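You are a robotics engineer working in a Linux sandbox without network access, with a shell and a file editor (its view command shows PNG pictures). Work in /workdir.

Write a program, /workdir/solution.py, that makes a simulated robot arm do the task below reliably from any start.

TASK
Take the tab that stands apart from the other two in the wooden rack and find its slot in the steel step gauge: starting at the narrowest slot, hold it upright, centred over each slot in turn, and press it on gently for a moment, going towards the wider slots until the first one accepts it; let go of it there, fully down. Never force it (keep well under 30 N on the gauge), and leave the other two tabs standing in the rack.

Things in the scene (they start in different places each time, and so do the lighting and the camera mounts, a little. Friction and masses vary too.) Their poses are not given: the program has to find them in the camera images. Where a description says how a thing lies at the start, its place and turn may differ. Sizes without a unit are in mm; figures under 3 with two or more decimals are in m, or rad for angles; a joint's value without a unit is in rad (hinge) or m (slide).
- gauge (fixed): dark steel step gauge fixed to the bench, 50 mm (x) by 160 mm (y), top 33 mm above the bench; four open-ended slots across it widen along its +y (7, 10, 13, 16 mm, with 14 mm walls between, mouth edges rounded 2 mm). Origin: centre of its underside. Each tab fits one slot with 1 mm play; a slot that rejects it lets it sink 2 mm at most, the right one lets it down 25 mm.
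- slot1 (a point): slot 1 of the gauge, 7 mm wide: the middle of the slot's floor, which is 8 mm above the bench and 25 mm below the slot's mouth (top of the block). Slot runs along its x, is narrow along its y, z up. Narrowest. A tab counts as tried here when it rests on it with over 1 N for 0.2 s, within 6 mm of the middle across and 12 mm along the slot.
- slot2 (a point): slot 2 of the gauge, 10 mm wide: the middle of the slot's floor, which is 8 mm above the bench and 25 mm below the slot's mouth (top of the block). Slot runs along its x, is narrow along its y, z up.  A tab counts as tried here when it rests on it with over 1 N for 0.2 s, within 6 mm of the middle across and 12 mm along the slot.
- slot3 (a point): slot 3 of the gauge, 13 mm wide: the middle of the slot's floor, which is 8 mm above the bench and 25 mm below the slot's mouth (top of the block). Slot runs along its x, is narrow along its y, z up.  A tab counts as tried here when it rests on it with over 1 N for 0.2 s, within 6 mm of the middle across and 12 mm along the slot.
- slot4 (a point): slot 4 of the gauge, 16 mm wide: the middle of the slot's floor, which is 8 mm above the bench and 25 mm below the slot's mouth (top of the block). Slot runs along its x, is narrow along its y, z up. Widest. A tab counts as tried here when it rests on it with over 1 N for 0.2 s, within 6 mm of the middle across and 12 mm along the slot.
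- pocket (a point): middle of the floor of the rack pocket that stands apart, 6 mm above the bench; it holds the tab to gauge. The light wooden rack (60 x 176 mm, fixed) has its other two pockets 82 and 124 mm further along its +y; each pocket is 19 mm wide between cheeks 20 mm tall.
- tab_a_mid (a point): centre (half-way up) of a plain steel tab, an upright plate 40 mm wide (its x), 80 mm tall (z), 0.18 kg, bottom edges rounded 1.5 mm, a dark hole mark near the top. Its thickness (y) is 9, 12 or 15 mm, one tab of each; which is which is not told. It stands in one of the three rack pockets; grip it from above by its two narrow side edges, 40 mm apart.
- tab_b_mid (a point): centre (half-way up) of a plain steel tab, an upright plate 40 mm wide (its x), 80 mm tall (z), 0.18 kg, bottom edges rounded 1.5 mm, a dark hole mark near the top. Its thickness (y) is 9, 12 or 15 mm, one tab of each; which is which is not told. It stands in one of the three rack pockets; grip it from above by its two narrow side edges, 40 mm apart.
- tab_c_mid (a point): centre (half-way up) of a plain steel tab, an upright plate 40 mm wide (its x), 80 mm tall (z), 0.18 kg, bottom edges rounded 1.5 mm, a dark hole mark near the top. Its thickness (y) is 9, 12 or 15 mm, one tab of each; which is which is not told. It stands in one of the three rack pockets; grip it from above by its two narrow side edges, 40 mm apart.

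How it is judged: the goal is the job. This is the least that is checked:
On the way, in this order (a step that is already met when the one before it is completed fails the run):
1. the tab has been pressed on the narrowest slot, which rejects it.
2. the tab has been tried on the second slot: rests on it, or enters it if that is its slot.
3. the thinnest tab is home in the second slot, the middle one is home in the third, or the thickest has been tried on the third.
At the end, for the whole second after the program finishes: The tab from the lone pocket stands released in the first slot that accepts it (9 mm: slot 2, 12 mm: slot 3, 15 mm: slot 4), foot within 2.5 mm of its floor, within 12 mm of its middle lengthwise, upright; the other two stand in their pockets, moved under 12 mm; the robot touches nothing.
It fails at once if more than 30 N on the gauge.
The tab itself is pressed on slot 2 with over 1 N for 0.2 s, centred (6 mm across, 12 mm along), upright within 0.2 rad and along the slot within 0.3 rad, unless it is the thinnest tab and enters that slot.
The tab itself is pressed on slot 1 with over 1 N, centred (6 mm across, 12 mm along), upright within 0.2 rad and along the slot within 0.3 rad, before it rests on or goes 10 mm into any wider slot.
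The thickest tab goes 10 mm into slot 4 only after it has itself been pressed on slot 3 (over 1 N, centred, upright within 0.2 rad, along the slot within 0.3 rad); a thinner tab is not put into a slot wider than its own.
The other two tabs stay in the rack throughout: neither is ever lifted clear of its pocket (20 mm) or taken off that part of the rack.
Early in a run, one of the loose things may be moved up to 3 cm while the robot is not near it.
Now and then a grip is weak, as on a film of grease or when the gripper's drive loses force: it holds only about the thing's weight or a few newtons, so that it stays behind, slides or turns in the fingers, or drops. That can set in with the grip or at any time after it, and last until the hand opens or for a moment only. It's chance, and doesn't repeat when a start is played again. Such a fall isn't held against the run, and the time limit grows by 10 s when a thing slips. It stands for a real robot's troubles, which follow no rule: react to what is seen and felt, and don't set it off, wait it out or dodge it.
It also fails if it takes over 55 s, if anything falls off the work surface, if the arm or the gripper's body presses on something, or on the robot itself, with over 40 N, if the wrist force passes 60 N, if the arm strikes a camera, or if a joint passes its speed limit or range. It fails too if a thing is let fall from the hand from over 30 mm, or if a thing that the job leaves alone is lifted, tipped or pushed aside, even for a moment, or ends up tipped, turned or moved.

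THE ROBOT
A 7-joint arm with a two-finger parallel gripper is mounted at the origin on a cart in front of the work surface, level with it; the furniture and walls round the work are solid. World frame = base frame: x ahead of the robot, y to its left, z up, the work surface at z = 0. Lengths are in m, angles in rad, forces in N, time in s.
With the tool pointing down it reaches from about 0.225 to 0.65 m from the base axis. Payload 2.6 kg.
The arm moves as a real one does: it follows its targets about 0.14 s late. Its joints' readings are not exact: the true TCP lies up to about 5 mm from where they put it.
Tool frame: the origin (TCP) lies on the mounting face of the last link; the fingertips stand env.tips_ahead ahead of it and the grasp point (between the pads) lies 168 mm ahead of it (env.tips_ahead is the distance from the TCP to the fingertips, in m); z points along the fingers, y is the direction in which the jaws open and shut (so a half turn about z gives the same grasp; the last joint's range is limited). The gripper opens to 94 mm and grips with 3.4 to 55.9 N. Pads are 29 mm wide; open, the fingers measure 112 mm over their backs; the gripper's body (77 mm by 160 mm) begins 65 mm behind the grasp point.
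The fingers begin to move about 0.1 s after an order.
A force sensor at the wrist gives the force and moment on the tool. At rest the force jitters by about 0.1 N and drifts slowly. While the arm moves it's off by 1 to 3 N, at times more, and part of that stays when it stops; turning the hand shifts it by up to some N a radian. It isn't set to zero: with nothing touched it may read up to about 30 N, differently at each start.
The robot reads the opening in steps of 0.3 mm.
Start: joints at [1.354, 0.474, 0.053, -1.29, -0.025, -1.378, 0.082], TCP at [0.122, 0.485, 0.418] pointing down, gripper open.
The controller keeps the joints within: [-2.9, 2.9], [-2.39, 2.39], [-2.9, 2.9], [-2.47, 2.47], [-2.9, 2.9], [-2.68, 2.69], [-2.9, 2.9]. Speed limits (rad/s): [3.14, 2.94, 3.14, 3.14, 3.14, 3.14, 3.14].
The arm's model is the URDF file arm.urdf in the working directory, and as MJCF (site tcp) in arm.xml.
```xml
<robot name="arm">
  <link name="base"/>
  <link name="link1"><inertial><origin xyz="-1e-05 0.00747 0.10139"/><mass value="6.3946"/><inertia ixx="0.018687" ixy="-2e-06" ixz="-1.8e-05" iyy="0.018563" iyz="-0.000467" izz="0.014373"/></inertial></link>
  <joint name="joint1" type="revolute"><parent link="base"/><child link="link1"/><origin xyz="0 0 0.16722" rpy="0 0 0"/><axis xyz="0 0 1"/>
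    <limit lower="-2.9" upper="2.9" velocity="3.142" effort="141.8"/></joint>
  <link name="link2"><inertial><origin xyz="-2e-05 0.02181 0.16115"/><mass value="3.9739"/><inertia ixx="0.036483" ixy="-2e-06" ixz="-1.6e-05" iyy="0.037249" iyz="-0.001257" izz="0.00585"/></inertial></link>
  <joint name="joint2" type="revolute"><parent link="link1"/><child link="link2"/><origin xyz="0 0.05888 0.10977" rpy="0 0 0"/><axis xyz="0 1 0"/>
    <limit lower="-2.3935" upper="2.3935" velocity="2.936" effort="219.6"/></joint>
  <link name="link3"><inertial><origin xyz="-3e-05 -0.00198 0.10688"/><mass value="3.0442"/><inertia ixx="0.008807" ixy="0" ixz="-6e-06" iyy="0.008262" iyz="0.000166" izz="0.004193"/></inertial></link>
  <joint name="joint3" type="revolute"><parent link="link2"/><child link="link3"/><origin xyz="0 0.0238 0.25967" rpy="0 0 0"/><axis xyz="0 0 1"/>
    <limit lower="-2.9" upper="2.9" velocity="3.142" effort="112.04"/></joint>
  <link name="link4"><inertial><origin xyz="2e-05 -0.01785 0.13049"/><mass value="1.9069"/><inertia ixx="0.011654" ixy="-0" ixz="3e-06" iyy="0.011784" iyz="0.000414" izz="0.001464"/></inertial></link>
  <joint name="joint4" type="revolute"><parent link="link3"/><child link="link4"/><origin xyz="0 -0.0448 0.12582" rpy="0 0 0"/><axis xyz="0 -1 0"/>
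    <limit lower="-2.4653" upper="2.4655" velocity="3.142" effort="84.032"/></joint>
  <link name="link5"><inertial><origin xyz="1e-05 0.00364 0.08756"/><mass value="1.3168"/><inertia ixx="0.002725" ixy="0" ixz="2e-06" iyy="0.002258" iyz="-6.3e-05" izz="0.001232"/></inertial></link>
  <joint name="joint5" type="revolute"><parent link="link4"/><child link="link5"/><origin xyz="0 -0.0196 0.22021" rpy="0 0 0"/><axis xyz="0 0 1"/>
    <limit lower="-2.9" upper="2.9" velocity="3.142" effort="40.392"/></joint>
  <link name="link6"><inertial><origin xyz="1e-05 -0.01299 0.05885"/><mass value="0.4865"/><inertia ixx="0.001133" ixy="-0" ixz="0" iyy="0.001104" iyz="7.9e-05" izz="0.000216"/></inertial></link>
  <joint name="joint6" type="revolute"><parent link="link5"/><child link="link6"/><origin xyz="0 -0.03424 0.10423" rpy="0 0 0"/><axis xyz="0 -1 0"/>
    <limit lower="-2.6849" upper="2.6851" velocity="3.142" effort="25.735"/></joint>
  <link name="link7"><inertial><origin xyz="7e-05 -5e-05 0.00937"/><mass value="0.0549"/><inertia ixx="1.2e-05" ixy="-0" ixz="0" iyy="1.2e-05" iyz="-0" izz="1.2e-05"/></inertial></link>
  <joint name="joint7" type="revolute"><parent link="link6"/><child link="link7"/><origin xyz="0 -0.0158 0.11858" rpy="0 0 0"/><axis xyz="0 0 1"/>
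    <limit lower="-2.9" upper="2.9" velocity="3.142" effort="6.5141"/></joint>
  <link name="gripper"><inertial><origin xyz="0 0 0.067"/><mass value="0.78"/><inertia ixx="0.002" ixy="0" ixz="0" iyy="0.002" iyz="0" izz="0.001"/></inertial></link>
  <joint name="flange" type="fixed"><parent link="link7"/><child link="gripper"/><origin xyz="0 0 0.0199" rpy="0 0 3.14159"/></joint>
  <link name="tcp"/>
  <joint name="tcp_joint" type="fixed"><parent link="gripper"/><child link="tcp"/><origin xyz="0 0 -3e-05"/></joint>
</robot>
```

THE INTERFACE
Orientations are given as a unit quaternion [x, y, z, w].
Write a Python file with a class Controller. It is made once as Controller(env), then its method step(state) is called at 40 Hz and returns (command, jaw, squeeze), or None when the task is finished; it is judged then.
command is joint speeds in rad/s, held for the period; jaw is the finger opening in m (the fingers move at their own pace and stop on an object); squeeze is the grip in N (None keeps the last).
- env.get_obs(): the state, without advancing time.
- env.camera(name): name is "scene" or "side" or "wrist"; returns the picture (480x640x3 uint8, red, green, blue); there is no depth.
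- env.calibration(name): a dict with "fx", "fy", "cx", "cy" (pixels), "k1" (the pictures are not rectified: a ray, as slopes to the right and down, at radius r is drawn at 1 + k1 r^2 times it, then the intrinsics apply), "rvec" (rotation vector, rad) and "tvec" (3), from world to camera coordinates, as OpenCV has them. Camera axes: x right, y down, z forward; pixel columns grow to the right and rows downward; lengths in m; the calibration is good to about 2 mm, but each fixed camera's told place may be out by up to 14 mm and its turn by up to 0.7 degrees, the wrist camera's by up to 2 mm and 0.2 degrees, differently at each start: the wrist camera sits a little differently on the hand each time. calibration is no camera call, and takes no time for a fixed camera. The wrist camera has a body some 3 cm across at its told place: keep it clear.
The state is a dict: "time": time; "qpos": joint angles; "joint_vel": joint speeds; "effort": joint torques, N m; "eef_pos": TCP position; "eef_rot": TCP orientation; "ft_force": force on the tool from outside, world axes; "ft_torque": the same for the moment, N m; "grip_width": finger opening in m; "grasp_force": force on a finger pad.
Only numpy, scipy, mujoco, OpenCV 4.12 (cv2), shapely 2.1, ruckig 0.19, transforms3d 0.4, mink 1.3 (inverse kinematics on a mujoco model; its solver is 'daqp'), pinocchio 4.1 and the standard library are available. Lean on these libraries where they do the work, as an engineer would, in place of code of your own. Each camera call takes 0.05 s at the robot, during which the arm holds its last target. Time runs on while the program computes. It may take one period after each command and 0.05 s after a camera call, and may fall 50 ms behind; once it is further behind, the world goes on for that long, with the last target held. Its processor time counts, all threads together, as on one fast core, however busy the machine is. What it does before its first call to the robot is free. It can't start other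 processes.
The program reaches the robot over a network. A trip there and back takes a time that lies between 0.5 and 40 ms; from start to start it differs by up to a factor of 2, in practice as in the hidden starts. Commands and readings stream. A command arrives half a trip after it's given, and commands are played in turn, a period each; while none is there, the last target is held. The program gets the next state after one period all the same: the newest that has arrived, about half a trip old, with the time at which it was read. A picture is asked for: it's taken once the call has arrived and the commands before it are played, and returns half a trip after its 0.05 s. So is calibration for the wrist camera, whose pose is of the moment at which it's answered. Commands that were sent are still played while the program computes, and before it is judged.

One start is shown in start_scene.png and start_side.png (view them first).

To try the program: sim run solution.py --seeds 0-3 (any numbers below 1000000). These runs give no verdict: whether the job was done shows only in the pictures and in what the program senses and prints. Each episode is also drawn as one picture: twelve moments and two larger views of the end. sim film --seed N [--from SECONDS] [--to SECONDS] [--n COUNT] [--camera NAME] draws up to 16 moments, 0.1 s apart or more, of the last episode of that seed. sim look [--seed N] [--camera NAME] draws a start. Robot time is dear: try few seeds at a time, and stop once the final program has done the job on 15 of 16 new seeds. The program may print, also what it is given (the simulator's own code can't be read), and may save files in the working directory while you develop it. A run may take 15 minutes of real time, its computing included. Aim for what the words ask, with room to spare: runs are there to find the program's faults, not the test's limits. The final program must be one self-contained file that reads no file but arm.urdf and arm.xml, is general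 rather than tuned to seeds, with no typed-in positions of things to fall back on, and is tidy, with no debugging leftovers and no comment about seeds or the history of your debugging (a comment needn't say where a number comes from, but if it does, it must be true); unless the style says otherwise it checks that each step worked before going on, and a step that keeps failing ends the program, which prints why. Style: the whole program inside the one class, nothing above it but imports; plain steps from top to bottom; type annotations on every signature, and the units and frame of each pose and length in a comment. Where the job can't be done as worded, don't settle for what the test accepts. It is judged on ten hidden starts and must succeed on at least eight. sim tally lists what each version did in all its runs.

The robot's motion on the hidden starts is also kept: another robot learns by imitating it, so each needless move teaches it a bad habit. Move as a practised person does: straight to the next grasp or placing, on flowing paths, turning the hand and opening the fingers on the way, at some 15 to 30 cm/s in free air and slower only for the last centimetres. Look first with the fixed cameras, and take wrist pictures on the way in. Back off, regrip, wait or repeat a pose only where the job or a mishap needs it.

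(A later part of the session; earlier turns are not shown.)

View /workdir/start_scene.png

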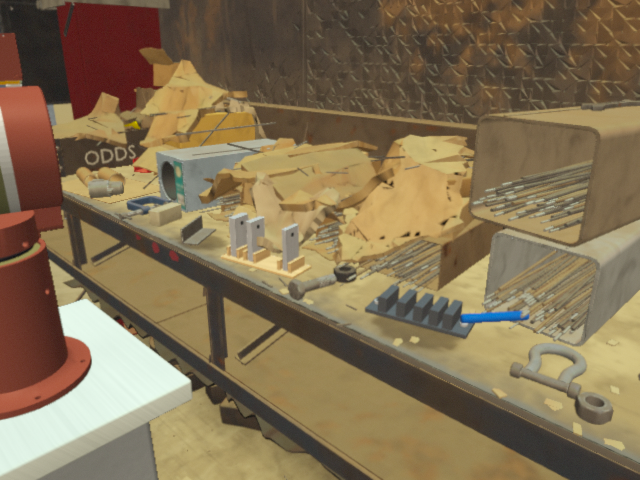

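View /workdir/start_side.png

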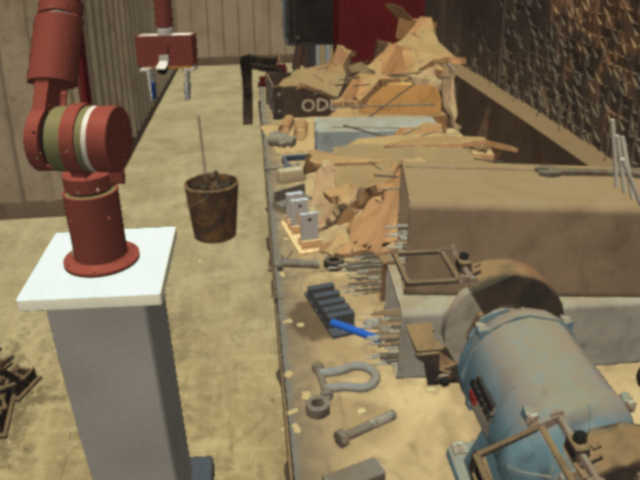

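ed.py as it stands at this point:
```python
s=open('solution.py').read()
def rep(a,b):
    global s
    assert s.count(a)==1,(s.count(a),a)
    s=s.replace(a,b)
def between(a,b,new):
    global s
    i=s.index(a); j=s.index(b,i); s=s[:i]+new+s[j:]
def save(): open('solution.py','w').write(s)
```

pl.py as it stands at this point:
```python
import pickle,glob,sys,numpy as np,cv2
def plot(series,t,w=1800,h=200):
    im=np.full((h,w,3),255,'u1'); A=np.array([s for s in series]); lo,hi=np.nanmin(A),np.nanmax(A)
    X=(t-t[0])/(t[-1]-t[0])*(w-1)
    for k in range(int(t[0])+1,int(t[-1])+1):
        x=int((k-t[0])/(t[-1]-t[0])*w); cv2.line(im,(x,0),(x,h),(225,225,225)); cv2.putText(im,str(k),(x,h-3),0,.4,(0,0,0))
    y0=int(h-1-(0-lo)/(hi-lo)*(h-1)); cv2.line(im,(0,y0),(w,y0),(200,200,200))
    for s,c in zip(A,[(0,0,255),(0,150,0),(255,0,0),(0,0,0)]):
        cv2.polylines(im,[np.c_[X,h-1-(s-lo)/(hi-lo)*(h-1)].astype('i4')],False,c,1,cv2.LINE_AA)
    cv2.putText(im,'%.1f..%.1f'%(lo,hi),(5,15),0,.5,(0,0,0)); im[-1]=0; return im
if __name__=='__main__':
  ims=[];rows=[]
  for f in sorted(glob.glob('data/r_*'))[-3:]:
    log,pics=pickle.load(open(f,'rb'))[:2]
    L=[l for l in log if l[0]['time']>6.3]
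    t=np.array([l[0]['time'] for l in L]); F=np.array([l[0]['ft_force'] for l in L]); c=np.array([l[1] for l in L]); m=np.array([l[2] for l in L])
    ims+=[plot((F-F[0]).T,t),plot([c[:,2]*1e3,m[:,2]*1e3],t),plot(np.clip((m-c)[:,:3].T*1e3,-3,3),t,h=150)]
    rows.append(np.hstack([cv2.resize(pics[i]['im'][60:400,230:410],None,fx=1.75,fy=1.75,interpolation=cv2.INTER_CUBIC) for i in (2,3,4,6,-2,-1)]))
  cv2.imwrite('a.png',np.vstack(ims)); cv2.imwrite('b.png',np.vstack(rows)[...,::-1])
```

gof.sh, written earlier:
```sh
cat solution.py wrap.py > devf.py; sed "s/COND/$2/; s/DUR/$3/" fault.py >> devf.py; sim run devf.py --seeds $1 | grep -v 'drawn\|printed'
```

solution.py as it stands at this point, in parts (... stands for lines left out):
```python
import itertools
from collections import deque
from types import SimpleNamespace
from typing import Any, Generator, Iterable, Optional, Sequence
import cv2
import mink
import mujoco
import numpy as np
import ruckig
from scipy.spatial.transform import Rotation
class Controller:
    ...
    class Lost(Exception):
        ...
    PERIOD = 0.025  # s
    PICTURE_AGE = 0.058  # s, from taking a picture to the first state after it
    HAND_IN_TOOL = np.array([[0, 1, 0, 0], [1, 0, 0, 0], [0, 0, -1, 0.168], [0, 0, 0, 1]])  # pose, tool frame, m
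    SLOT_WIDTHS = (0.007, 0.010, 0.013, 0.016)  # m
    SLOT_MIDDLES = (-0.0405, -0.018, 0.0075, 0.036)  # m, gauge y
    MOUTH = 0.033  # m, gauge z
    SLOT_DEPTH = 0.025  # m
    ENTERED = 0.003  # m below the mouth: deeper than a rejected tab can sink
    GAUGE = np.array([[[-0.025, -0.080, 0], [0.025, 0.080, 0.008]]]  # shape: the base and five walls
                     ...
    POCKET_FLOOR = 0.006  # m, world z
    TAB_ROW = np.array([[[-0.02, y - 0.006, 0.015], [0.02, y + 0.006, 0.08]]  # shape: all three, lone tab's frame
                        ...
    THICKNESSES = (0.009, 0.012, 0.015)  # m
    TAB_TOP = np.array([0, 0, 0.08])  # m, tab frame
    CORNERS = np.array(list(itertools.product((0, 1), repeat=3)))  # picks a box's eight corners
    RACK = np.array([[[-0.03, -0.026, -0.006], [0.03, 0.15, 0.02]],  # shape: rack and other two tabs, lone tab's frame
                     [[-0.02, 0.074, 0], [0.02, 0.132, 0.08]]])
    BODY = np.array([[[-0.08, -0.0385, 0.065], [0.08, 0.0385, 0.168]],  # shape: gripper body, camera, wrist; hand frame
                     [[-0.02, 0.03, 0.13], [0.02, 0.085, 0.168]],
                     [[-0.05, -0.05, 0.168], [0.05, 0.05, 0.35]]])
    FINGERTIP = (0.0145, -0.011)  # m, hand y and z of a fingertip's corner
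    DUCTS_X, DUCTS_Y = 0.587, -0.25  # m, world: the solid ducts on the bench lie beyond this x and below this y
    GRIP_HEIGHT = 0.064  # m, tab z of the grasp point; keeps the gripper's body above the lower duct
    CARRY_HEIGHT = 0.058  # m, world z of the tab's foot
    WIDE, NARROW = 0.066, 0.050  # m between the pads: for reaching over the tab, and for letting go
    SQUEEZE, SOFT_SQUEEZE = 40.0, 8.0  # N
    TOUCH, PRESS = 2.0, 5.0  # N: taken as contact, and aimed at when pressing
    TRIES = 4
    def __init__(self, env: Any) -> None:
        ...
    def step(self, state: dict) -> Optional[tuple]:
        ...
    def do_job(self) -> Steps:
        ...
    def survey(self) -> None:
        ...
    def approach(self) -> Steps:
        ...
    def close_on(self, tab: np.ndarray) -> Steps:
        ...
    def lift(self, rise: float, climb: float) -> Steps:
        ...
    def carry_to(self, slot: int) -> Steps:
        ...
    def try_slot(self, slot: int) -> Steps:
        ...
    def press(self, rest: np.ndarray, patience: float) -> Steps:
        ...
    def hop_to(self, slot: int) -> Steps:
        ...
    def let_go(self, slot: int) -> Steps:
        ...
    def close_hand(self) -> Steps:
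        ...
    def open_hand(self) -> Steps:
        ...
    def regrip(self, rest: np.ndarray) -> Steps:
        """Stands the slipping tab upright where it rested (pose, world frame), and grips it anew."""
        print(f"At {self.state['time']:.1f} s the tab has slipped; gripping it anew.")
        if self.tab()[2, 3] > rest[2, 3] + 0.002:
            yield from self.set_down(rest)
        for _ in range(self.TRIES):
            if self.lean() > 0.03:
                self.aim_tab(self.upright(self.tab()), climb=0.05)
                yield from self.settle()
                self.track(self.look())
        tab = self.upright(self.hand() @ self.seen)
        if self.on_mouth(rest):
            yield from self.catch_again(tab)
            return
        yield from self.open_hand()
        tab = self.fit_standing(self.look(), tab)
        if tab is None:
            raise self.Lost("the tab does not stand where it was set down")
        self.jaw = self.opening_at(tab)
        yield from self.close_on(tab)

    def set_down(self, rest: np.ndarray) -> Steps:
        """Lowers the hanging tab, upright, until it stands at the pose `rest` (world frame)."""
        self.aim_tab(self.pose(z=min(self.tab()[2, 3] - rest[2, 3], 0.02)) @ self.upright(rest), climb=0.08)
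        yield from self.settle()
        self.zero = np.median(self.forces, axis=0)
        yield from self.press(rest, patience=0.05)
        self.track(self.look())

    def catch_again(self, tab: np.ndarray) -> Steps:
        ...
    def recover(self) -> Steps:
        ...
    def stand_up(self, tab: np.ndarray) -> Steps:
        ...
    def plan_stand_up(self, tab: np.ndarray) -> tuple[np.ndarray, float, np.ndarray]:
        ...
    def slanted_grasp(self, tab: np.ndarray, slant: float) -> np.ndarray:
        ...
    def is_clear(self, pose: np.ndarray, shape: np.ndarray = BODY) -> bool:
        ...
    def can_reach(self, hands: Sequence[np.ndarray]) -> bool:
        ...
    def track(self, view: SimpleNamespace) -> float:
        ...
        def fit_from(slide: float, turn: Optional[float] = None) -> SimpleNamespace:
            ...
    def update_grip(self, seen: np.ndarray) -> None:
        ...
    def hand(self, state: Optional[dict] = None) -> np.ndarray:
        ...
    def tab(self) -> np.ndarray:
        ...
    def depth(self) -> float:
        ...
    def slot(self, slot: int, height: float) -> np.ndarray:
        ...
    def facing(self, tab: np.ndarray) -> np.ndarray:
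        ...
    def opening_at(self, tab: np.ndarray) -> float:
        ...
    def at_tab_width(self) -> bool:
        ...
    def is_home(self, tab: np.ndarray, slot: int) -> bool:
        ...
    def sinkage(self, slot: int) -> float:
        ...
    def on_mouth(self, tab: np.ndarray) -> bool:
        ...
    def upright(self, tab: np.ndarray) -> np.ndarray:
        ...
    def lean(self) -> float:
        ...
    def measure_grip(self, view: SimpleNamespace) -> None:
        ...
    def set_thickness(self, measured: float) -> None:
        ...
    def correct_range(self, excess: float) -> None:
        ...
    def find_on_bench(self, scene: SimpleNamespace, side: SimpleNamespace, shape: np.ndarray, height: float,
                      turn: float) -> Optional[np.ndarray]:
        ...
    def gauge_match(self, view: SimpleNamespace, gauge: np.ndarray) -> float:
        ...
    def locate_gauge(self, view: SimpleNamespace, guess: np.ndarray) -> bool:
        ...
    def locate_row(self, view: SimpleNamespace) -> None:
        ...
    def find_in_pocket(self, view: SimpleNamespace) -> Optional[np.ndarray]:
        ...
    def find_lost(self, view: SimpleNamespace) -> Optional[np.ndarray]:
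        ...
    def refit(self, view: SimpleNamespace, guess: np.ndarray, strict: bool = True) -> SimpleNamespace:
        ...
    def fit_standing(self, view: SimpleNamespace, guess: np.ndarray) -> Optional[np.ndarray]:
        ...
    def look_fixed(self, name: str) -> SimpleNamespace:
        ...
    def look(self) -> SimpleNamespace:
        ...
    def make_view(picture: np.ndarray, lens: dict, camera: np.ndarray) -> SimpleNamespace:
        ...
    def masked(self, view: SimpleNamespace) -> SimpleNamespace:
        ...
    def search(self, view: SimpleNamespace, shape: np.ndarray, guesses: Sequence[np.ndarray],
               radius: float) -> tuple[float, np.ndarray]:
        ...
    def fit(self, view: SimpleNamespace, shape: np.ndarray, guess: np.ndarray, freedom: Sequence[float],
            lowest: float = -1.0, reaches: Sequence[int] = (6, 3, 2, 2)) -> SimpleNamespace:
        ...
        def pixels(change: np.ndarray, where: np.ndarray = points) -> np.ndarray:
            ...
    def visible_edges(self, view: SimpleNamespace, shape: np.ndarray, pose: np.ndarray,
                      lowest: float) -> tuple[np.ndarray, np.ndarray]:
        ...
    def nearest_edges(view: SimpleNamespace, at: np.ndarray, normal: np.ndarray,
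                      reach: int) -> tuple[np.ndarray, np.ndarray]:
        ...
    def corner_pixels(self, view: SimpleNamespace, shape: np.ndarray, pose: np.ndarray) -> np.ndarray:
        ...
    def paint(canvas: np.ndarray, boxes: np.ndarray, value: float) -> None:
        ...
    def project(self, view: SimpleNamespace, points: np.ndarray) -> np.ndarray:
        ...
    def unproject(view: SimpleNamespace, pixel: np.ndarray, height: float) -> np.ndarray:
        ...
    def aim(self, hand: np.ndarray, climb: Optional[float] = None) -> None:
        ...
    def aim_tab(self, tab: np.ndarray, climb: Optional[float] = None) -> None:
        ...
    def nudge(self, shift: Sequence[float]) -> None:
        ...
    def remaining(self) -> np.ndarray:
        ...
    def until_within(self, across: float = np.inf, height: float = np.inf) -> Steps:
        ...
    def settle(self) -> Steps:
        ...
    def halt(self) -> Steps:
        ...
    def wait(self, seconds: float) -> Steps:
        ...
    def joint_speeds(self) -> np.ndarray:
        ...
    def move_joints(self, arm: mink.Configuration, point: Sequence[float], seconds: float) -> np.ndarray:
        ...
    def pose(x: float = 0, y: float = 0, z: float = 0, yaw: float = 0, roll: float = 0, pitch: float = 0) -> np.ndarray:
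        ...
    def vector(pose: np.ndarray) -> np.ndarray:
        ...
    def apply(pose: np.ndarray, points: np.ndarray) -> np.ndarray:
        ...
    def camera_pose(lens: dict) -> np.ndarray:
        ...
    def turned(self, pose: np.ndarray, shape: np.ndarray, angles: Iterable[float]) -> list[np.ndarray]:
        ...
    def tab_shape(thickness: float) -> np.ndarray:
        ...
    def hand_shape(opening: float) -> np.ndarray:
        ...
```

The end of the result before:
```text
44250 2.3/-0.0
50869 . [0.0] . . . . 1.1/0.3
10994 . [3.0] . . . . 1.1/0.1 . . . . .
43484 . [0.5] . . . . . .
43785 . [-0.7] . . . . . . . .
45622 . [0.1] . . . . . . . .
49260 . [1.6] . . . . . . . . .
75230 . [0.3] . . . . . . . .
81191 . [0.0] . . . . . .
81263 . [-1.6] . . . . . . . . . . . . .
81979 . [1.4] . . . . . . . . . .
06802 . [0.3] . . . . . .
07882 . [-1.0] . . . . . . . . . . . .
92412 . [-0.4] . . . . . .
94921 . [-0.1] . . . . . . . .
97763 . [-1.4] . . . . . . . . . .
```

```bash
cd /workdir; mv data/r_* old/; cat solution.py wrap.py > devc.py; cat >> devc.py <<'E'

_D=Controller
class Controller(_D):
    def hop_to(s,slot):
        if slot==(1 if s.thickness<.014 else 3) and not s.catches:
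            yield from s.regrip(s.tab()); s.say('!caught',s.grip)
        yield from super().hop_to(slot)
E
sim run devc.py --seeds 22,14,21 | grep -v 'drawn\|printed'
sh gof.sh 12,24 "s.tag=='carry_to' and st['eef_pos'][1]<s.gauge[1,3]+.14" 0.3
```

```text
seed 22: ran (15.24 s, 0.42 s of it while the program computed)
  peaks (forces smoothed over 0.04 s; joint_speed as a share of its limit): {'wrist_N': 7.65, 'joint_speed': 0.29}
    At 8.4 s the tab has slipped; gripping it anew.
    The 9 mm tab stands in slot 2.
    data/r_1799217638191.pkl minGF 40.0 6.97 range 0.0033|8.29 <press True 0.9000|8.36 range -0.0002|8.74 !caught [-0.4, 0.3, -59.7, -0.2, -0.0, 0.3]|11.16 <press False 4.6000|12.92 <press True 25.3000
seed 14: ran (17.04 s, 0.43 s of it while the program computed)
  peaks (forces smoothed over 0.04 s; joint_speed as a share of its limit): {'wrist_N': 5.64, 'joint_speed': 0.3}
    At 7.9 s the tab has slipped; gripping it anew.
    The 12 mm tab stands in slot 3.
    data/r_1799217641384.pkl minGF 40.0 6.64 range 0.0044|7.87 <press True 0.0000|7.92 range -0.0001|8.30 !caught [-0.5, 0.2, -60.3, 0.0, 0.1, 4.9]|10.62 <press True 1.5000|10.68 range 0.0005|13.08 <press False 4.6000|14.74 <press True 24.8000
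seed 21: ran (19.54 s, 0.41 s of it while the program computed)
  peaks (forces smoothed over 0.04 s; joint_speed as a share of its limit): {'wrist_N': 7.32, 'joint_speed': 0.28}
    At 12.7 s the tab has slipped; gripping it anew.
    The 15 mm tab stands in slot 4.
    data/r_1799217645255.pkl minGF 39.9 7.13 range 0.0029|8.26 <press True -0.3000|8.32 range -0.0003|10.37 <press True 0.2000|10.42 range 0.0000|12.62 <press True 1.1000|12.68 range 0.0001|13.05 !caught [-0.4, 0.4, -58.6, -0.4, -0.0, -0.2]|15.63 <press False 4.6000|17.26 <press True 24.7000
3 run
seed 12: ran (34.61 s, 0.81 s of it while the program computed)
  peaks (forces smoothed over 0.04 s; joint_speed as a share of its limit): {'wrist_N': 8.02, 'joint_speed': 0.45}
    FAULT at 5.3167
    At 5.8 s the tab has left the fingers; looking for it.
    At 17.6 s the tab is not seen between the fingers; looking for it.
    The 12 mm tab stands in slot 3.
    data/r_1799217721772.pkl minGF 0.0 11.91 <press True 25.7000|17.51 <press True 31.2000|25.80 <press True 2.7000|25.85 range 0.0026|28.08 <press True 1.3000|28.13 range 0.0002|30.57 <press False 4.5000|32.24 <press True 24.9000
seed 24: ran (33.47 s, 0.8 s of it while the program computed)
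  peaks (forces smoothed over 0.04 s; joint_speed as a share of its limit): {'wrist_N': 7.24, 'joint_speed': 0.7}
    FAULT at 5.9667
    At 6.4 s the tab has left the fingers; looking for it.
    The 9 mm tab stands in slot 2.
    data/r_1799217718305.pkl minGF 0.0 12.97 <press False 27.3000|19.18 <press True 33.7000|19.23 !track 0.0040 [-2.4, 36.4, -34.9, 0.4, -1.2, 61.9] 40.0000|26.95 <press True 4.0000|27.00 range 0.0030|29.51 <press False 4.6000|31.16 <press True 24.9000
2 run
```

```bash
cd /workdir; python3 - <<'E'
from ed import *
rep('''        yield from self.press(rest, patience=0.05)
        self.track(self.look())
''','''        yield from self.press(rest, patience=0.05)
''')
rep('''            yield from self.set_down(rest)
''','''            yield from self.set_down(rest)
            self.track(self.look())
''')
save()
import pickle,glob,numpy as np,cv2
from pl import plot
L=pickle.load(open(glob.glob('data/r_*45255.pkl')[0],'rb'))[0][1:]
t=np.array([l[0]['time'] for l in L]); m=np.array([l[2] for l in L]); F=np.array([l[0]['ft_force'] for l in L])
v=np.gradient(m[:,:3],t,axis=0)*100
cv2.imwrite('a.png',np.vstack([plot([np.linalg.norm(v,axis=1),v[:,2]],t,h=300),plot([m[:,2]*1e3],t,h=300),plot((F-F[300]).T,t,h=300)]))
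E
cat -n solution.py | sed -n 1,520p
```

View /workdir/a.png

```text
     1	import itertools
     2	from collections import deque
     3	from types import SimpleNamespace
     4	from typing import Any, Generator, Iterable, Optional, Sequence
     5	
     6	import cv2
     7	import mink
     8	import mujoco
     9	import numpy as np
    10	import ruckig
    11	from scipy.spatial.transform import Rotation
    12	
    13	
    14	class Controller:
    15	    """Takes the lone tab from the rack and tries it on the gauge's slots until one accepts it.
    16	
    17	    Units are m, rad, N and s, and px in pictures. A pose is a 4x4 matrix. The frames are:
    18	      world  the robot's base frame, as the joint readings put it
    19	      hand   origin at the grasp point, x along the jaws' travel, y towards the wrist camera, z towards the wrist
    20	      tab    origin at the middle of its foot, x along its width, y through its thickness, z towards its top
    21	      gauge  origin at the middle of its underside, x along the slots, y towards the wider slots, z up
    22	    A shape is an array of boxes, each a low and a high corner (m, in the thing's own frame).
    23	    The steps are generators: each `yield` lets one control period pass.
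    24	    """
    25	
    26	    Steps = Generator[None, None, Any]
    27	
    28	    class Lost(Exception):
    29	        """The tab is no longer where the program takes it to be."""
    30	
    31	    PERIOD = 0.025  # s
    32	    PICTURE_AGE = 0.058  # s, from taking a picture to the first state after it
    33	    HAND_IN_TOOL = np.array([[0, 1, 0, 0], [1, 0, 0, 0], [0, 0, -1, 0.168], [0, 0, 0, 1]])  # pose, tool frame, m
    34	
    35	    SLOT_WIDTHS = (0.007, 0.010, 0.013, 0.016)  # m
    36	    SLOT_MIDDLES = (-0.0405, -0.018, 0.0075, 0.036)  # m, gauge y
    37	    MOUTH = 0.033  # m, gauge z
    38	    SLOT_DEPTH = 0.025  # m
    39	    ENTERED = 0.003  # m below the mouth: deeper than a rejected tab can sink
    40	    GAUGE = np.array([[[-0.025, -0.080, 0], [0.025, 0.080, 0.008]]]  # shape: the base and five walls
    41	                     + [[[-0.025, y - 0.007, 0.008], [0.025, y + 0.007, 0.033]]
    42	                        for y in (-0.051, -0.030, -0.006, 0.021, 0.051)])
    43	    POCKET_FLOOR = 0.006  # m, world z
    44	    TAB_ROW = np.array([[[-0.02, y - 0.006, 0.015], [0.02, y + 0.006, 0.08]]  # shape: all three, lone tab's frame
    45	                        for y in (0, 0.082, 0.124)])
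    46	    THICKNESSES = (0.009, 0.012, 0.015)  # m
    47	    TAB_TOP = np.array([0, 0, 0.08])  # m, tab frame
    48	    CORNERS = np.array(list(itertools.product((0, 1), repeat=3)))  # picks a box's eight corners
    49	
    50	    RACK = np.array([[[-0.03, -0.026, -0.006], [0.03, 0.15, 0.02]],  # shape: rack and other two tabs, lone tab's frame
    51	                     [[-0.02, 0.074, 0], [0.02, 0.132, 0.08]]])
    52	    BODY = np.array([[[-0.08, -0.0385, 0.065], [0.08, 0.0385, 0.168]],  # shape: gripper body, camera, wrist; hand frame
    53	                     [[-0.02, 0.03, 0.13], [0.02, 0.085, 0.168]],
    54	                     [[-0.05, -0.05, 0.168], [0.05, 0.05, 0.35]]])
    55	    FINGERTIP = (0.0145, -0.011)  # m, hand y and z of a fingertip's corner
    56	    DUCTS_X, DUCTS_Y = 0.587, -0.25  # m, world: the solid ducts on the bench lie beyond this x and below this y
    57	
    58	    GRIP_HEIGHT = 0.064  # m, tab z of the grasp point; keeps the gripper's body above the lower duct
    59	    CARRY_HEIGHT = 0.058  # m, world z of the tab's foot
    60	    WIDE, NARROW = 0.066, 0.050  # m between the pads: for reaching over the tab, and for letting go
    61	    SQUEEZE, SOFT_SQUEEZE = 40.0, 8.0  # N
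    62	    TOUCH, PRESS = 2.0, 5.0  # N: taken as contact, and aimed at when pressing
    63	    TRIES = 4
    64	
    65	    def __init__(self, env: Any) -> None:
    66	        cv2.setNumThreads(1)
    67	        model = mujoco.MjModel.from_xml_path("arm.xml")
    68	        self.arm = mink.Configuration(model)  # the joint targets sent so far
    69	        self.reach = mink.FrameTask("tcp", "site", position_cost=1.0, orientation_cost=0.5)
    70	        self.elbow = mink.PostureTask(model, cost=[0, 0, 0.05, 0, 0, 0, 0])
    71	        self.limits = [mink.ConfigurationLimit(model, min_distance_from_limits=0.03),
    72	                       mink.VelocityLimit(model, {f"joint{i}": 2.2 for i in range(1, 8)})]
    73	
    74	        self.env = env
    75	        self.state = env.get_obs()
    76	        self.arm.update(self.state["qpos"])
    77	        self.elbow.set_target(self.state["qpos"])
    78	        self.forces = deque([self.state["ft_force"]], maxlen=10)  # N, world axes
    79	        self.lens = env.calibration("wrist")
    80	        self.mount = np.linalg.inv(self.hand()) @ self.camera_pose(self.lens)  # pose of the wrist camera, hand frame
    81	
    82	        # The hand's path runs in x, y, z (m) and yaw, roll, pitch (rad), world frame; z keeps its own pace.
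    83	        self.planner, self.path, self.next = ruckig.Ruckig(6, self.PERIOD), ruckig.InputParameter(6), ruckig.OutputParameter(6)
    84	        self.goal = self.path.current_position = self.vector(self.hand())
    85	        self.path.max_acceleration = [0.7, 0.7, 0.8, 3, 3, 3]
    86	        self.path.max_jerk = [5, 5, 7, 20, 20, 20]
    87	        together, alone = ruckig.Synchronization.Time, ruckig.Synchronization.No
    88	        self.path.per_dof_synchronization = [together, together, alone, together, together, together]
    89	        self.climb = 0.15  # m/s, speed limit along world z
    90	        self.jaw, self.squeeze = self.state["grip_width"], self.SQUEEZE  # m, N
    91	
    92	        self.gauge = np.eye(4)  # pose, world frame; set by survey
    93	        self.pocket = np.eye(4)  # pose of the tab in its pocket, world frame; set by survey, refined by approach
    94	        self.bench: Optional[float] = None  # m, world z of the bench as the tab's foot in its pocket shows it
    95	        self.grip = np.eye(4)  # pose of the held tab, hand frame; set by close_on
    96	        self.seen = np.eye(4)  # the same pose as the tab's top alone shows it, for telling slips; set by close_on
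    97	        self.gripping, self.catches = False, 0
    98	        self.zero = self.state["ft_force"]  # N, world axes: the reading with the tab hanging free
    99	        self.thickness = self.THICKNESSES[1]  # m; measured by close_on
   100	        self.job = self.do_job()
   101	
   102	    def step(self, state: dict) -> Optional[tuple]:
   103	        self.state = state
   104	        self.forces.append(state["ft_force"])
   105	        try:
   106	            if self.gripping and state["grip_width"] < 0.034:
   107	                self.job.throw(self.Lost("the tab has left the fingers"))
   108	            else:
   109	                next(self.job)
   110	        except StopIteration:
   111	            return None
   112	        except RuntimeError as why:
   113	            print(f"Stopped at {state['time']:.1f} s: {why}")
   114	            return None
   115	        return self.joint_speeds(), self.jaw, self.squeeze
   116	
   117	    # ---------------------------------------------------------------- the job
   118	
   119	    def do_job(self) -> Steps:
   120	        self.survey()
   121	        yield from self.approach()
   122	        tab, slot = self.pocket, 0
   123	        for _ in range(self.TRIES):
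   124	            try:
   125	                if tab is None:
   126	                    tab = yield from self.recover()
   127	                    if self.is_home(tab, slot):
   128	                        break
   129	                yield from self.close_on(tab)
   130	                yield from self.lift(0.008, climb=0.09)
   131	                yield from self.carry_to(slot)
   132	                while not (yield from self.try_slot(slot)):
   133	                    slot += 1
   134	                    yield from self.hop_to(slot)
   135	                yield from self.let_go(slot)
   136	                break
   137	            except self.Lost as mishap:
   138	                print(f"At {self.state['time']:.1f} s {mishap}; looking for it.")
   139	                tab = None
   140	        else:
   141	            raise RuntimeError("the tab keeps getting lost")
   142	        print(f"The {self.thickness * 1000:.0f} mm tab stands in slot {slot + 1}.")
   143	
   144	    def survey(self) -> None:
   145	        """Finds the gauge and the lone tab roughly, with the fixed cameras."""
   146	        for _ in range(self.TRIES):
   147	            scene, side = self.look_fixed("scene"), self.look_fixed("side")
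   148	            gauge = self.find_on_bench(scene, side, self.GAUGE, 0.0, np.pi)
   149	            row = self.find_on_bench(scene, side, self.TAB_ROW, self.POCKET_FLOOR, 2 * np.pi)
   150	            if gauge is not None and row is not None:
   151	                self.gauge = max(self.turned(gauge, self.GAUGE, (0, np.pi)), key=lambda way: self.gauge_match(scene, way))
   152	                self.pocket = row
   153	                return
   154	        raise RuntimeError("the fixed cameras do not show both the gauge and the tabs")
   155	
   156	    def approach(self) -> Steps:
   157	        """Flies to just above the lone tab, finding it exactly on the way in."""
   158	        self.jaw = self.WIDE
   159	        self.aim(self.facing(self.pocket) @ self.pose(z=0.17), climb=0.045)
   160	        yield from self.until_within(across=0.035)
   161	        self.locate_row(self.look())
   162	        for _ in range(self.TRIES):
   163	            self.aim(self.facing(self.pocket) @ self.pose(z=0.11), climb=0.14)
   164	            yield from self.until_within(across=0.003, height=0.03)
   165	            tab = self.find_in_pocket(self.look())
   166	            if tab is None:
   167	                self.aim(self.facing(self.pocket) @ self.pose(z=0.17))
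   168	                yield from self.settle()
   169	                self.locate_row(self.look())
   170	                continue
   171	            correction, self.pocket = np.linalg.norm((tab - self.pocket)[:2, 3]), tab  # m
   172	            if correction < 0.009:
   173	                return
   174	        raise RuntimeError("the wrist camera does not show the lone tab")
   175	
   176	    def close_on(self, tab: np.ndarray) -> Steps:
   177	        """Grips the tab that stands at this pose (world frame), and measures it in the fingers."""
   178	        self.aim(self.facing(tab) @ self.pose(z=self.GRIP_HEIGHT), climb=0.12)
   179	        yield from self.until_within(across=0.001, height=0.002)
   180	        if self.jaw < self.WIDE:  # the fingers would otherwise get there before the arm
   181	            yield from self.settle()
   182	        yield from self.close_hand()
   183	        view = self.look()
   184	        guess = view.hand @ self.pose(*(np.linalg.inv(view.hand) @ tab)[:3, 3] * (0, 1, 1))  # centred by the jaws
   185	        fit = self.fit(view, self.tab_shape(self.thickness), guess, (0.003, 0.003, 0.002, 0.02, 0.002, 0, 0.1),
   186	                       lowest=0.035, reaches=(8, 4, 2, 2))
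   187	        if fit.match < 0.55:
   188	            raise self.Lost("the tab is not seen between the fingers")
   189	        self.set_thickness(self.thickness * fit.stretch)
   190	        self.grip = self.seen = self.pose(*(np.linalg.inv(view.hand) @ fit.pose)[:3, 3])  # the pads square it
   191	        in_pocket = np.linalg.norm((fit.pose - self.pocket)[:3, 3]) < 0.01
   192	        self.bench = self.tab()[2, 3] - self.POCKET_FLOOR if in_pocket else None
   193	
   194	    def lift(self, rise: float, climb: float) -> Steps:
   195	        """Starts the tab upwards at `climb` m/s, and checks after `rise` m that it has come along."""
   196	        for _ in range(self.TRIES):
   197	            rest = self.tab()  # pose, world frame
   198	            self.goal[2], self.climb = self.hand()[2, 3] + 3 * rise + 0.001, climb
   199	            while self.tab()[2, 3] < rest[2, 3] + rise:
   200	                yield
   201	            if self.track(self.look()) < 0.001 and self.state["grasp_force"] > self.SQUEEZE / 2:
   202	                return
   203	            yield from self.settle()
   204	            self.track(self.look())
   205	            if self.on_mouth(rest) and self.depth() < -0.002:
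   206	                return  # it hangs clear after all, and that is safer than letting go of it here
   207	            yield from self.regrip(rest)
   208	        raise RuntimeError("the tab keeps slipping as it is lifted")
   209	
   210	    def carry_to(self, slot: int) -> Steps:
   211	        """Carries the tab to just above the slot, looking on the way in."""
   212	        self.goal[2] += self.CARRY_HEIGHT - (self.pose(*self.goal) @ self.grip)[2, 3]
   213	        self.climb = 0.16
   214	        while self.depth() > 0.012:  # with the arm's lag, the foot clears cheeks and walls before it moves across
   215	            yield
   216	        self.aim_tab(self.slot(slot, self.CARRY_HEIGHT - self.MOUTH))
   217	        yield from self.wait(0.4)
   218	        self.measure_grip(self.look())
   219	        for _ in range(self.TRIES):
   220	            self.aim_tab(self.slot(slot, self.CARRY_HEIGHT - self.MOUTH))
   221	            yield from self.until_within(across=0.02)
   222	            view = self.look()
   223	            self.track(view)
   224	            guesses = self.turned(self.gauge, self.GAUGE, np.linspace(-0.1, 0.1, 5))
   225	            if not self.locate_gauge(view, self.search(self.masked(view), self.GAUGE, guesses, 0.05)[1]):
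   226	                self.gauge[:3, 3] -= 0.02 * self.hand()[:3, 1]  # the camera sees more of it from further on
   227	                yield from self.wait(0.2)
   228	                continue
   229	            self.aim_tab(self.slot(slot, 0.006), climb=0.045)
   230	            yield from self.until_within(across=0.0005, height=0.002)
   231	            view = self.look()
   232	            self.track(view)
   233	            if self.locate_gauge(view, self.gauge):
   234	                if self.bench is not None:  # the gauge stands on the same bench as the rack
   235	                    self.correct_range(self.gauge[2, 3] - self.bench)
   236	                    self.bench = None
   237	                self.aim_tab(self.slot(slot, 0.002))
   238	                if np.hypot(*self.remaining()[:2]) < 0.005:
   239	                    return
   240	        raise RuntimeError("the wrist camera does not show the gauge")
   241	
   242	    def try_slot(self, slot: int) -> Steps:
   243	        """Presses the tab on the slot. Returns True if it went fully down, False if the slot rejects it.
   244	
   245	        The tab's measured thickness tells a rejection from a tab that has merely caught on the mouth.
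   246	        """
   247	        too_thick = self.thickness > self.SLOT_WIDTHS[slot]
   248	        for _ in range(self.TRIES):
< truncated lines 249-278 >
...      """Lowers the tab gently towards the pose `rest` (world frame), yielding to sideways forces.
   279	
   280	        Returns True once it has been held up for `patience` s (less on a slot's floor), or False if it passes
   281	        `rest` by 4.5 mm without that.
   282	        """
   283	        resting, speed = 0.0, 0.0  # s; m/s, downwards
   284	        for _ in range(round(8 / self.PERIOD)):
   285	            force = self.state["ft_force"] - self.zero  # N, world axes
   286	            gap = self.tab()[2, 3] - rest[2, 3]  # m
   287	            if force[2] < self.TOUCH:
   288	                lead = self.hand()[2, 3] - self.path.current_position[2]  # m, of the path below the hand
   289	                resting, speed = 0.0, min(max(speed, 0) + 0.006, 0.025 if gap - max(lead, 0) > 0.004 else 0.006)
   290	                if gap > 0.001 and self.depth() < 0 and force[2] < 1:
   291	                    self.zero = self.zero + 0.15 * force
   292	            else:
   293	                if resting == 0:
   294	                    self.nudge([0, 0, 0.06 * speed])  # the target runs ahead of the arm: take some of that back
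   295	                resting, speed = resting + self.PERIOD, np.clip(0.0005 * (self.PRESS - force[2]), -0.01, 0.002)
   296	            push = force @ rest[:3, 1]  # N, through the tab's thickness
   297	            give = rest[:3, 1] * np.clip(0.0008 * (push - np.clip(push, -1.2, 1.2)), -0.003, 0.003) * self.PERIOD  # m
   298	            self.gauge[:3, 3] += give
   299	            self.nudge(give - [0, 0, speed * self.PERIOD])
   300	            if resting > (0.15 if self.depth() > self.SLOT_DEPTH - 0.003 else patience):
   301	                return True
   302	            if gap < -0.0045:
   303	                break
   304	            yield
   305	        return False
   306	
   307	    def hop_to(self, slot: int) -> Steps:
   308	        """Lifts the tab off the slot before this one and moves it over this one."""
   309	        yield from self.lift(0.002, climb=0.06)
   310	        self.aim_tab(self.slot(slot, 0.005))
   311	        yield from self.until_within(across=0.002)
   312	        self.aim_tab(self.slot(slot, 0.0025))
   313	
   314	    def let_go(self, slot: int) -> Steps:
   315	        """Opens the hand, draws it up, and checks that the tab stands in the slot."""
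   316	        tab = self.hand() @ self.seen  # pose, world frame
   317	        yield from self.open_hand()
   318	        self.goal[2] += 0.05
   319	        self.climb = 0.15
   320	        yield from self.until_within(height=0.001)
   321	        yield from self.wait(0.15)
   322	        tab = self.fit_standing(self.look(), tab)
   323	        if tab is None or not self.is_home(tab, slot):
   324	            raise self.Lost(f"the tab is not seen in slot {slot + 1}")
   325	
   326	    def close_hand(self) -> Steps:
   327	        """Closes the fingers on the tab's width, anew if they do not squeeze properly."""
   328	        for _ in range(self.TRIES):
   329	            self.jaw = 0.0
   330	            for _ in range(round(0.8 / self.PERIOD)):
   331	                yield
   332	                if self.at_tab_width() and self.state["grasp_force"] > 0.7 * self.squeeze:
   333	                    self.gripping = True
   334	                    return
   335	            if not self.at_tab_width():
   336	                raise self.Lost("the fingers have missed the tab")
   337	            yield from self.open_hand()
   338	        raise RuntimeError("the fingers do not squeeze")
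   339	
   340	    def open_hand(self) -> Steps:
   341	        self.jaw, self.gripping = self.NARROW, False
   342	        for _ in range(round(1.5 / self.PERIOD)):
   343	            if self.state["grip_width"] > self.NARROW - 0.003:
   344	                return
   345	            yield
   346	        raise RuntimeError("the hand does not open")
   347	
   348	    # ---------------------------------------------------------------- mishaps
   349	
   350	    def regrip(self, rest: np.ndarray) -> Steps:
   351	        """Stands the slipping tab upright where it rested (pose, world frame), and grips it anew."""
   352	        print(f"At {self.state['time']:.1f} s the tab has slipped; gripping it anew.")
   353	        if self.tab()[2, 3] > rest[2, 3] + 0.002:
   354	            yield from self.set_down(rest)
   355	            self.track(self.look())
   356	        for _ in range(self.TRIES):
   357	            if self.lean() > 0.03:
   358	                self.aim_tab(self.upright(self.tab()), climb=0.05)
   359	                yield from self.settle()
   360	                self.track(self.look())
   361	        tab = self.upright(self.hand() @ self.seen)
   362	        if self.on_mouth(rest):
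   363	            yield from self.catch_again(tab)
   364	            return
   365	        yield from self.open_hand()
   366	        tab = self.fit_standing(self.look(), tab)
   367	        if tab is None:
   368	            raise self.Lost("the tab does not stand where it was set down")
   369	        self.jaw = self.opening_at(tab)
   370	        yield from self.close_on(tab)
   371	
   372	    def set_down(self, rest: np.ndarray) -> Steps:
   373	        """Lowers the hanging tab, upright, until it stands at the pose `rest` (world frame)."""
   374	        self.aim_tab(self.pose(z=min(self.tab()[2, 3] - rest[2, 3], 0.02)) @ self.upright(rest), climb=0.08)
   375	        yield from self.settle()
   376	        self.zero = np.median(self.forces, axis=0)
   377	        yield from self.press(rest, patience=0.05)
   378	
   379	    def catch_again(self, tab: np.ndarray) -> Steps:
   380	        """Opens and shuts the fingers before the tab (pose, world frame) can topple off a slot's rounded mouth."""
   381	        self.catches += 1
   382	        self.jaw, self.gripping = self.NARROW, False
   383	        yield from self.wait(self.PERIOD * (1 + self.catches))  # wider each time that it has not helped
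   384	        self.jaw = 0.0
   385	        yield from self.wait(0.25)
   386	        yield from self.close_hand()
   387	        view = self.look()
   388	        fit = max((self.fit(view, self.tab_shape(self.thickness), tab @ self.pose(pitch=lean),
   389	                            (0.003, 0.0007, 0.001, 0.004, 0.002, 0.05, 0), lowest=0.045, reaches=(8, 4, 2, 2))
   390	                   for lean in np.linspace(-0.3, 0.3, 13)), key=lambda f: f.match)
   391	        if fit.match < 0.85 or np.linalg.norm((fit.pose - tab)[:3, 3]) > 0.005:
   392	            raise self.Lost("the tab has toppled")
   393	        self.update_grip(np.linalg.inv(view.hand) @ fit.pose)
   394	
   395	    def recover(self) -> Steps:
   396	        """Finds the lost tab, stands it up if it lies, and hovers over it. Returns its pose (world frame)."""
   397	        self.jaw, self.squeeze, self.gripping = self.NARROW, self.SQUEEZE, False
   398	        yield from self.halt()
   399	        above = self.facing(self.pose(*self.goal[:2], 0.19, self.goal[3]))  # pose of the hand, world frame
   400	        self.goal[2], self.climb = above[2, 3], 0.2
   401	        yield from self.until_within(height=0.04)
   402	        for shift in (0, 0.09, -0.09):
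   403	            self.aim(self.pose(y=shift) @ above)
   404	            yield from self.settle()
   405	            tab = self.find_lost(self.look())
   406	            if tab is not None:
   407	                break
   408	        else:
   409	            raise RuntimeError("the tab is nowhere in sight, or lies so that its edges cannot be gripped")
   410	        if tab[2, 2] < 0.9:
   411	            return (yield from self.stand_up(tab))
   412	        self.jaw = self.opening_at(tab)
   413	        self.aim(self.facing(tab) @ self.pose(z=0.11), climb=0.12)
   414	        yield from self.settle()
   415	        return self.refit(self.look(), tab).pose
   416	
   417	    def stand_up(self, tab: np.ndarray) -> Steps:
   418	        """Takes the lying tab (pose, world frame) with a slanted hand and stands it on the bench; returns that pose."""
   419	        tab, slant, spot = self.plan_stand_up(tab)
   420	        self.jaw = self.opening_at(tab)
   421	        self.aim(self.pose(z=0.08) @ self.slanted_grasp(tab, slant), climb=0.06)
   422	        yield from self.settle()
   423	        tab = self.refit(self.look(), tab).pose
   424	        grasp = self.slanted_grasp(tab, slant)  # pose of the hand, world frame
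   425	        self.grip = np.linalg.inv(grasp) @ tab
   426	        self.aim(self.pose(z=0.008) @ grasp, climb=0.1)
   427	        yield from self.settle()
   428	        self.zero = np.median(self.forces, axis=0)
   429	        if (yield from self.press(self.pose(z=0.005) @ tab, patience=0)):
   430	            self.nudge([0, 0, 0.002])
   431	
   432	        self.squeeze = self.SOFT_SQUEEZE  # the fingers may meet the gauge in place of the tab
   433	        for _ in range(self.TRIES):
   434	            self.jaw = 0.0
   435	            yield from self.wait(0.6)
   436	            if self.at_tab_width():
   437	                break
   438	            self.jaw, too_low = self.opening_at(tab), self.state["grip_width"] > 0.04
   439	            yield from self.wait(0.4)
   440	            self.nudge([0, 0, 0.0025 if too_low else -0.0025])
   441	        self.squeeze = self.SQUEEZE
   442	        yield from self.close_hand()
   443	
   444	        self.grip = np.linalg.inv(self.hand()) @ tab
   445	        self.goal[2], self.climb = 0.15, 0.12
   446	        yield from self.until_within(height=0.04)
   447	        self.aim_tab(self.pose(z=0.07) @ spot)
   448	        yield from self.until_within(across=0.01)
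   449	        view = self.look()
   450	        self.grip = self.seen = np.linalg.inv(view.hand) @ self.refit(view, view.hand @ self.grip).pose
   451	        yield from self.set_down(spot)
   452	        tab = self.upright(self.tab())
   453	        yield from self.open_hand()
   454	        self.goal[2], self.climb = self.goal[2] + 0.08, 0.15
   455	        yield from self.until_within(height=0.015)
   456	        self.jaw = self.opening_at(tab)
   457	        self.aim(self.facing(tab) @ self.pose(z=0.115))
   458	        yield from self.settle()
   459	        tab = self.find_lost(self.look())
   460	        if tab is None or tab[2, 2] < 0.9:
   461	            raise self.Lost("the tab has not stayed upright")
   462	        return tab
   463	
   464	    def plan_stand_up(self, tab: np.ndarray) -> tuple[np.ndarray, float, np.ndarray]:
   465	        """Chooses how to stand up the lying tab (pose, world frame) within reach and clear of everything.
   466	
   467	        Returns its pose or half turn, the hand's slant to it (rad), and the pose to stand it at (world frame).
   468	        """
   469	        between = np.linspace(self.gauge[:2, 3], self.pocket[:2, 3], 11)  # m, world frame
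   470	        places = sorted([self.apply(tab, self.TAB_TOP / 2)[:2], *between], key=lambda p: np.linalg.norm(p - tab[:2, 3]))
   471	        for share, way in itertools.product((0.5, 0.62, 0.4, 0.75), (tab, tab @ self.pose(yaw=np.pi))):
   472	            slant = share * np.arctan2(-way[2, 1], way[2, 2])
   473	            grasp = self.slanted_grasp(way, slant)
   474	            if not (self.is_clear(grasp) and self.can_reach([grasp])):
   475	                continue
   476	            for turn, place in itertools.product((0, 0.5, -0.5, 1, -1, 1.5, -1.5), places):
   477	                spot = self.pose(*place, 0, self.vector(grasp)[3] + turn)
   478	                hand = spot @ np.linalg.inv(way) @ grasp
   479	                if (self.is_clear(hand) and self.is_clear(spot, np.array([[[-0.04, -0.02, 0.011], [0.04, 0.02, 0.08]]]))
   480	                        and self.can_reach([grasp, hand, self.facing(spot) @ self.pose(z=0.115)])):
   481	                    return way, slant, spot
   482	        raise RuntimeError("the fallen tab lies where the hand cannot stand it up")
   483	
   484	    def slanted_grasp(self, tab: np.ndarray, slant: float) -> np.ndarray:
   485	        """The hand's pose with its lower fingertip corner 3 mm above the underside of the lying tab (world frame)."""
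   486	        corner = tab @ self.pose(y=np.sign(tab[2, 1]) * (0.003 - self.thickness / 2), z=0.052, pitch=slant)
   487	        return corner @ self.pose(y=np.sign(corner[2, 1]) * self.FINGERTIP[0], z=-self.FINGERTIP[1])
   488	
   489	    def is_clear(self, pose: np.ndarray, shape: np.ndarray = BODY) -> bool:
   490	        """Whether the shape at this pose (world frame) keeps 1 cm from the bench, gauge and rack, and off the ducts."""
   491	        shares = np.array(list(itertools.product(np.linspace(0, 1, 6), repeat=3)))
   492	        points = self.apply(pose, np.vstack([low + shares * (high - low) for low, high in shape]))  # m, world frame
   493	        for thing, thing_pose in ((self.GAUGE, self.gauge), (self.RACK, self.pocket)):
   494	            local = self.apply(np.linalg.inv(thing_pose), points)[:, None]
   495	            if ((local > thing[:, 0] - 0.01) & (local < thing[:, 1] + 0.01)).all(-1).any():
   496	                return False
   497	        return points[:, 2].min() > 0.01 and not ((points[:, 0] > self.DUCTS_X) & (points[:, 1] < self.DUCTS_Y)).any()
   498	
   499	    def can_reach(self, hands: Sequence[np.ndarray]) -> bool:
   500	        """Whether the arm can take the hand through these poses (world frame) in turn."""
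   501	        arm, start = mink.Configuration(self.arm.model, self.arm.q), self.goal
   502	        for hand in hands:
   503	            for point in [*np.linspace(start, self.vector(hand), 30)] + 5 * [self.vector(hand)]:
   504	                self.move_joints(arm, point, 0.1)
   505	            if np.linalg.norm(self.reach.compute_error(arm)) > 0.001 or abs(arm.q[3]) < 0.3:  # or the elbow is straight
   506	                return False
   507	            start = self.vector(hand)
   508	        return True
   509	
   510	    def track(self, view: SimpleNamespace) -> float:
   511	        """Follows the tab's sliding and turning in the fingers; returns how far (m) its foot has moved in them."""
   512	        pads = self.pose(z=0.066)  # pose of the middle of the pads' contact, tab frame
   513	        shape = self.tab_shape(self.thickness) - pads[:3, 3]
   514	
   515	        def fit_from(slide: float, turn: Optional[float] = None) -> SimpleNamespace:
   516	            """Fits the top part of a tab that has only slid (m), or the whole of one that has turned (rad) too."""
   517	            guess = view.hand @ self.seen @ pads @ self.pose(z=slide, pitch=turn or 0)
   518	            freedom = (0.003, 0, 0.005, 0.004, 0.002, 0 if turn is None else 0.05, 0)
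   519	            fit = self.fit(view, shape, guess, freedom, lowest=-0.021 if turn is None else -1, reaches=(5, 3, 2))
   520	            fit.pose = np.linalg.inv(view.hand) @ fit.pose @ np.linalg.inv(pads)
```

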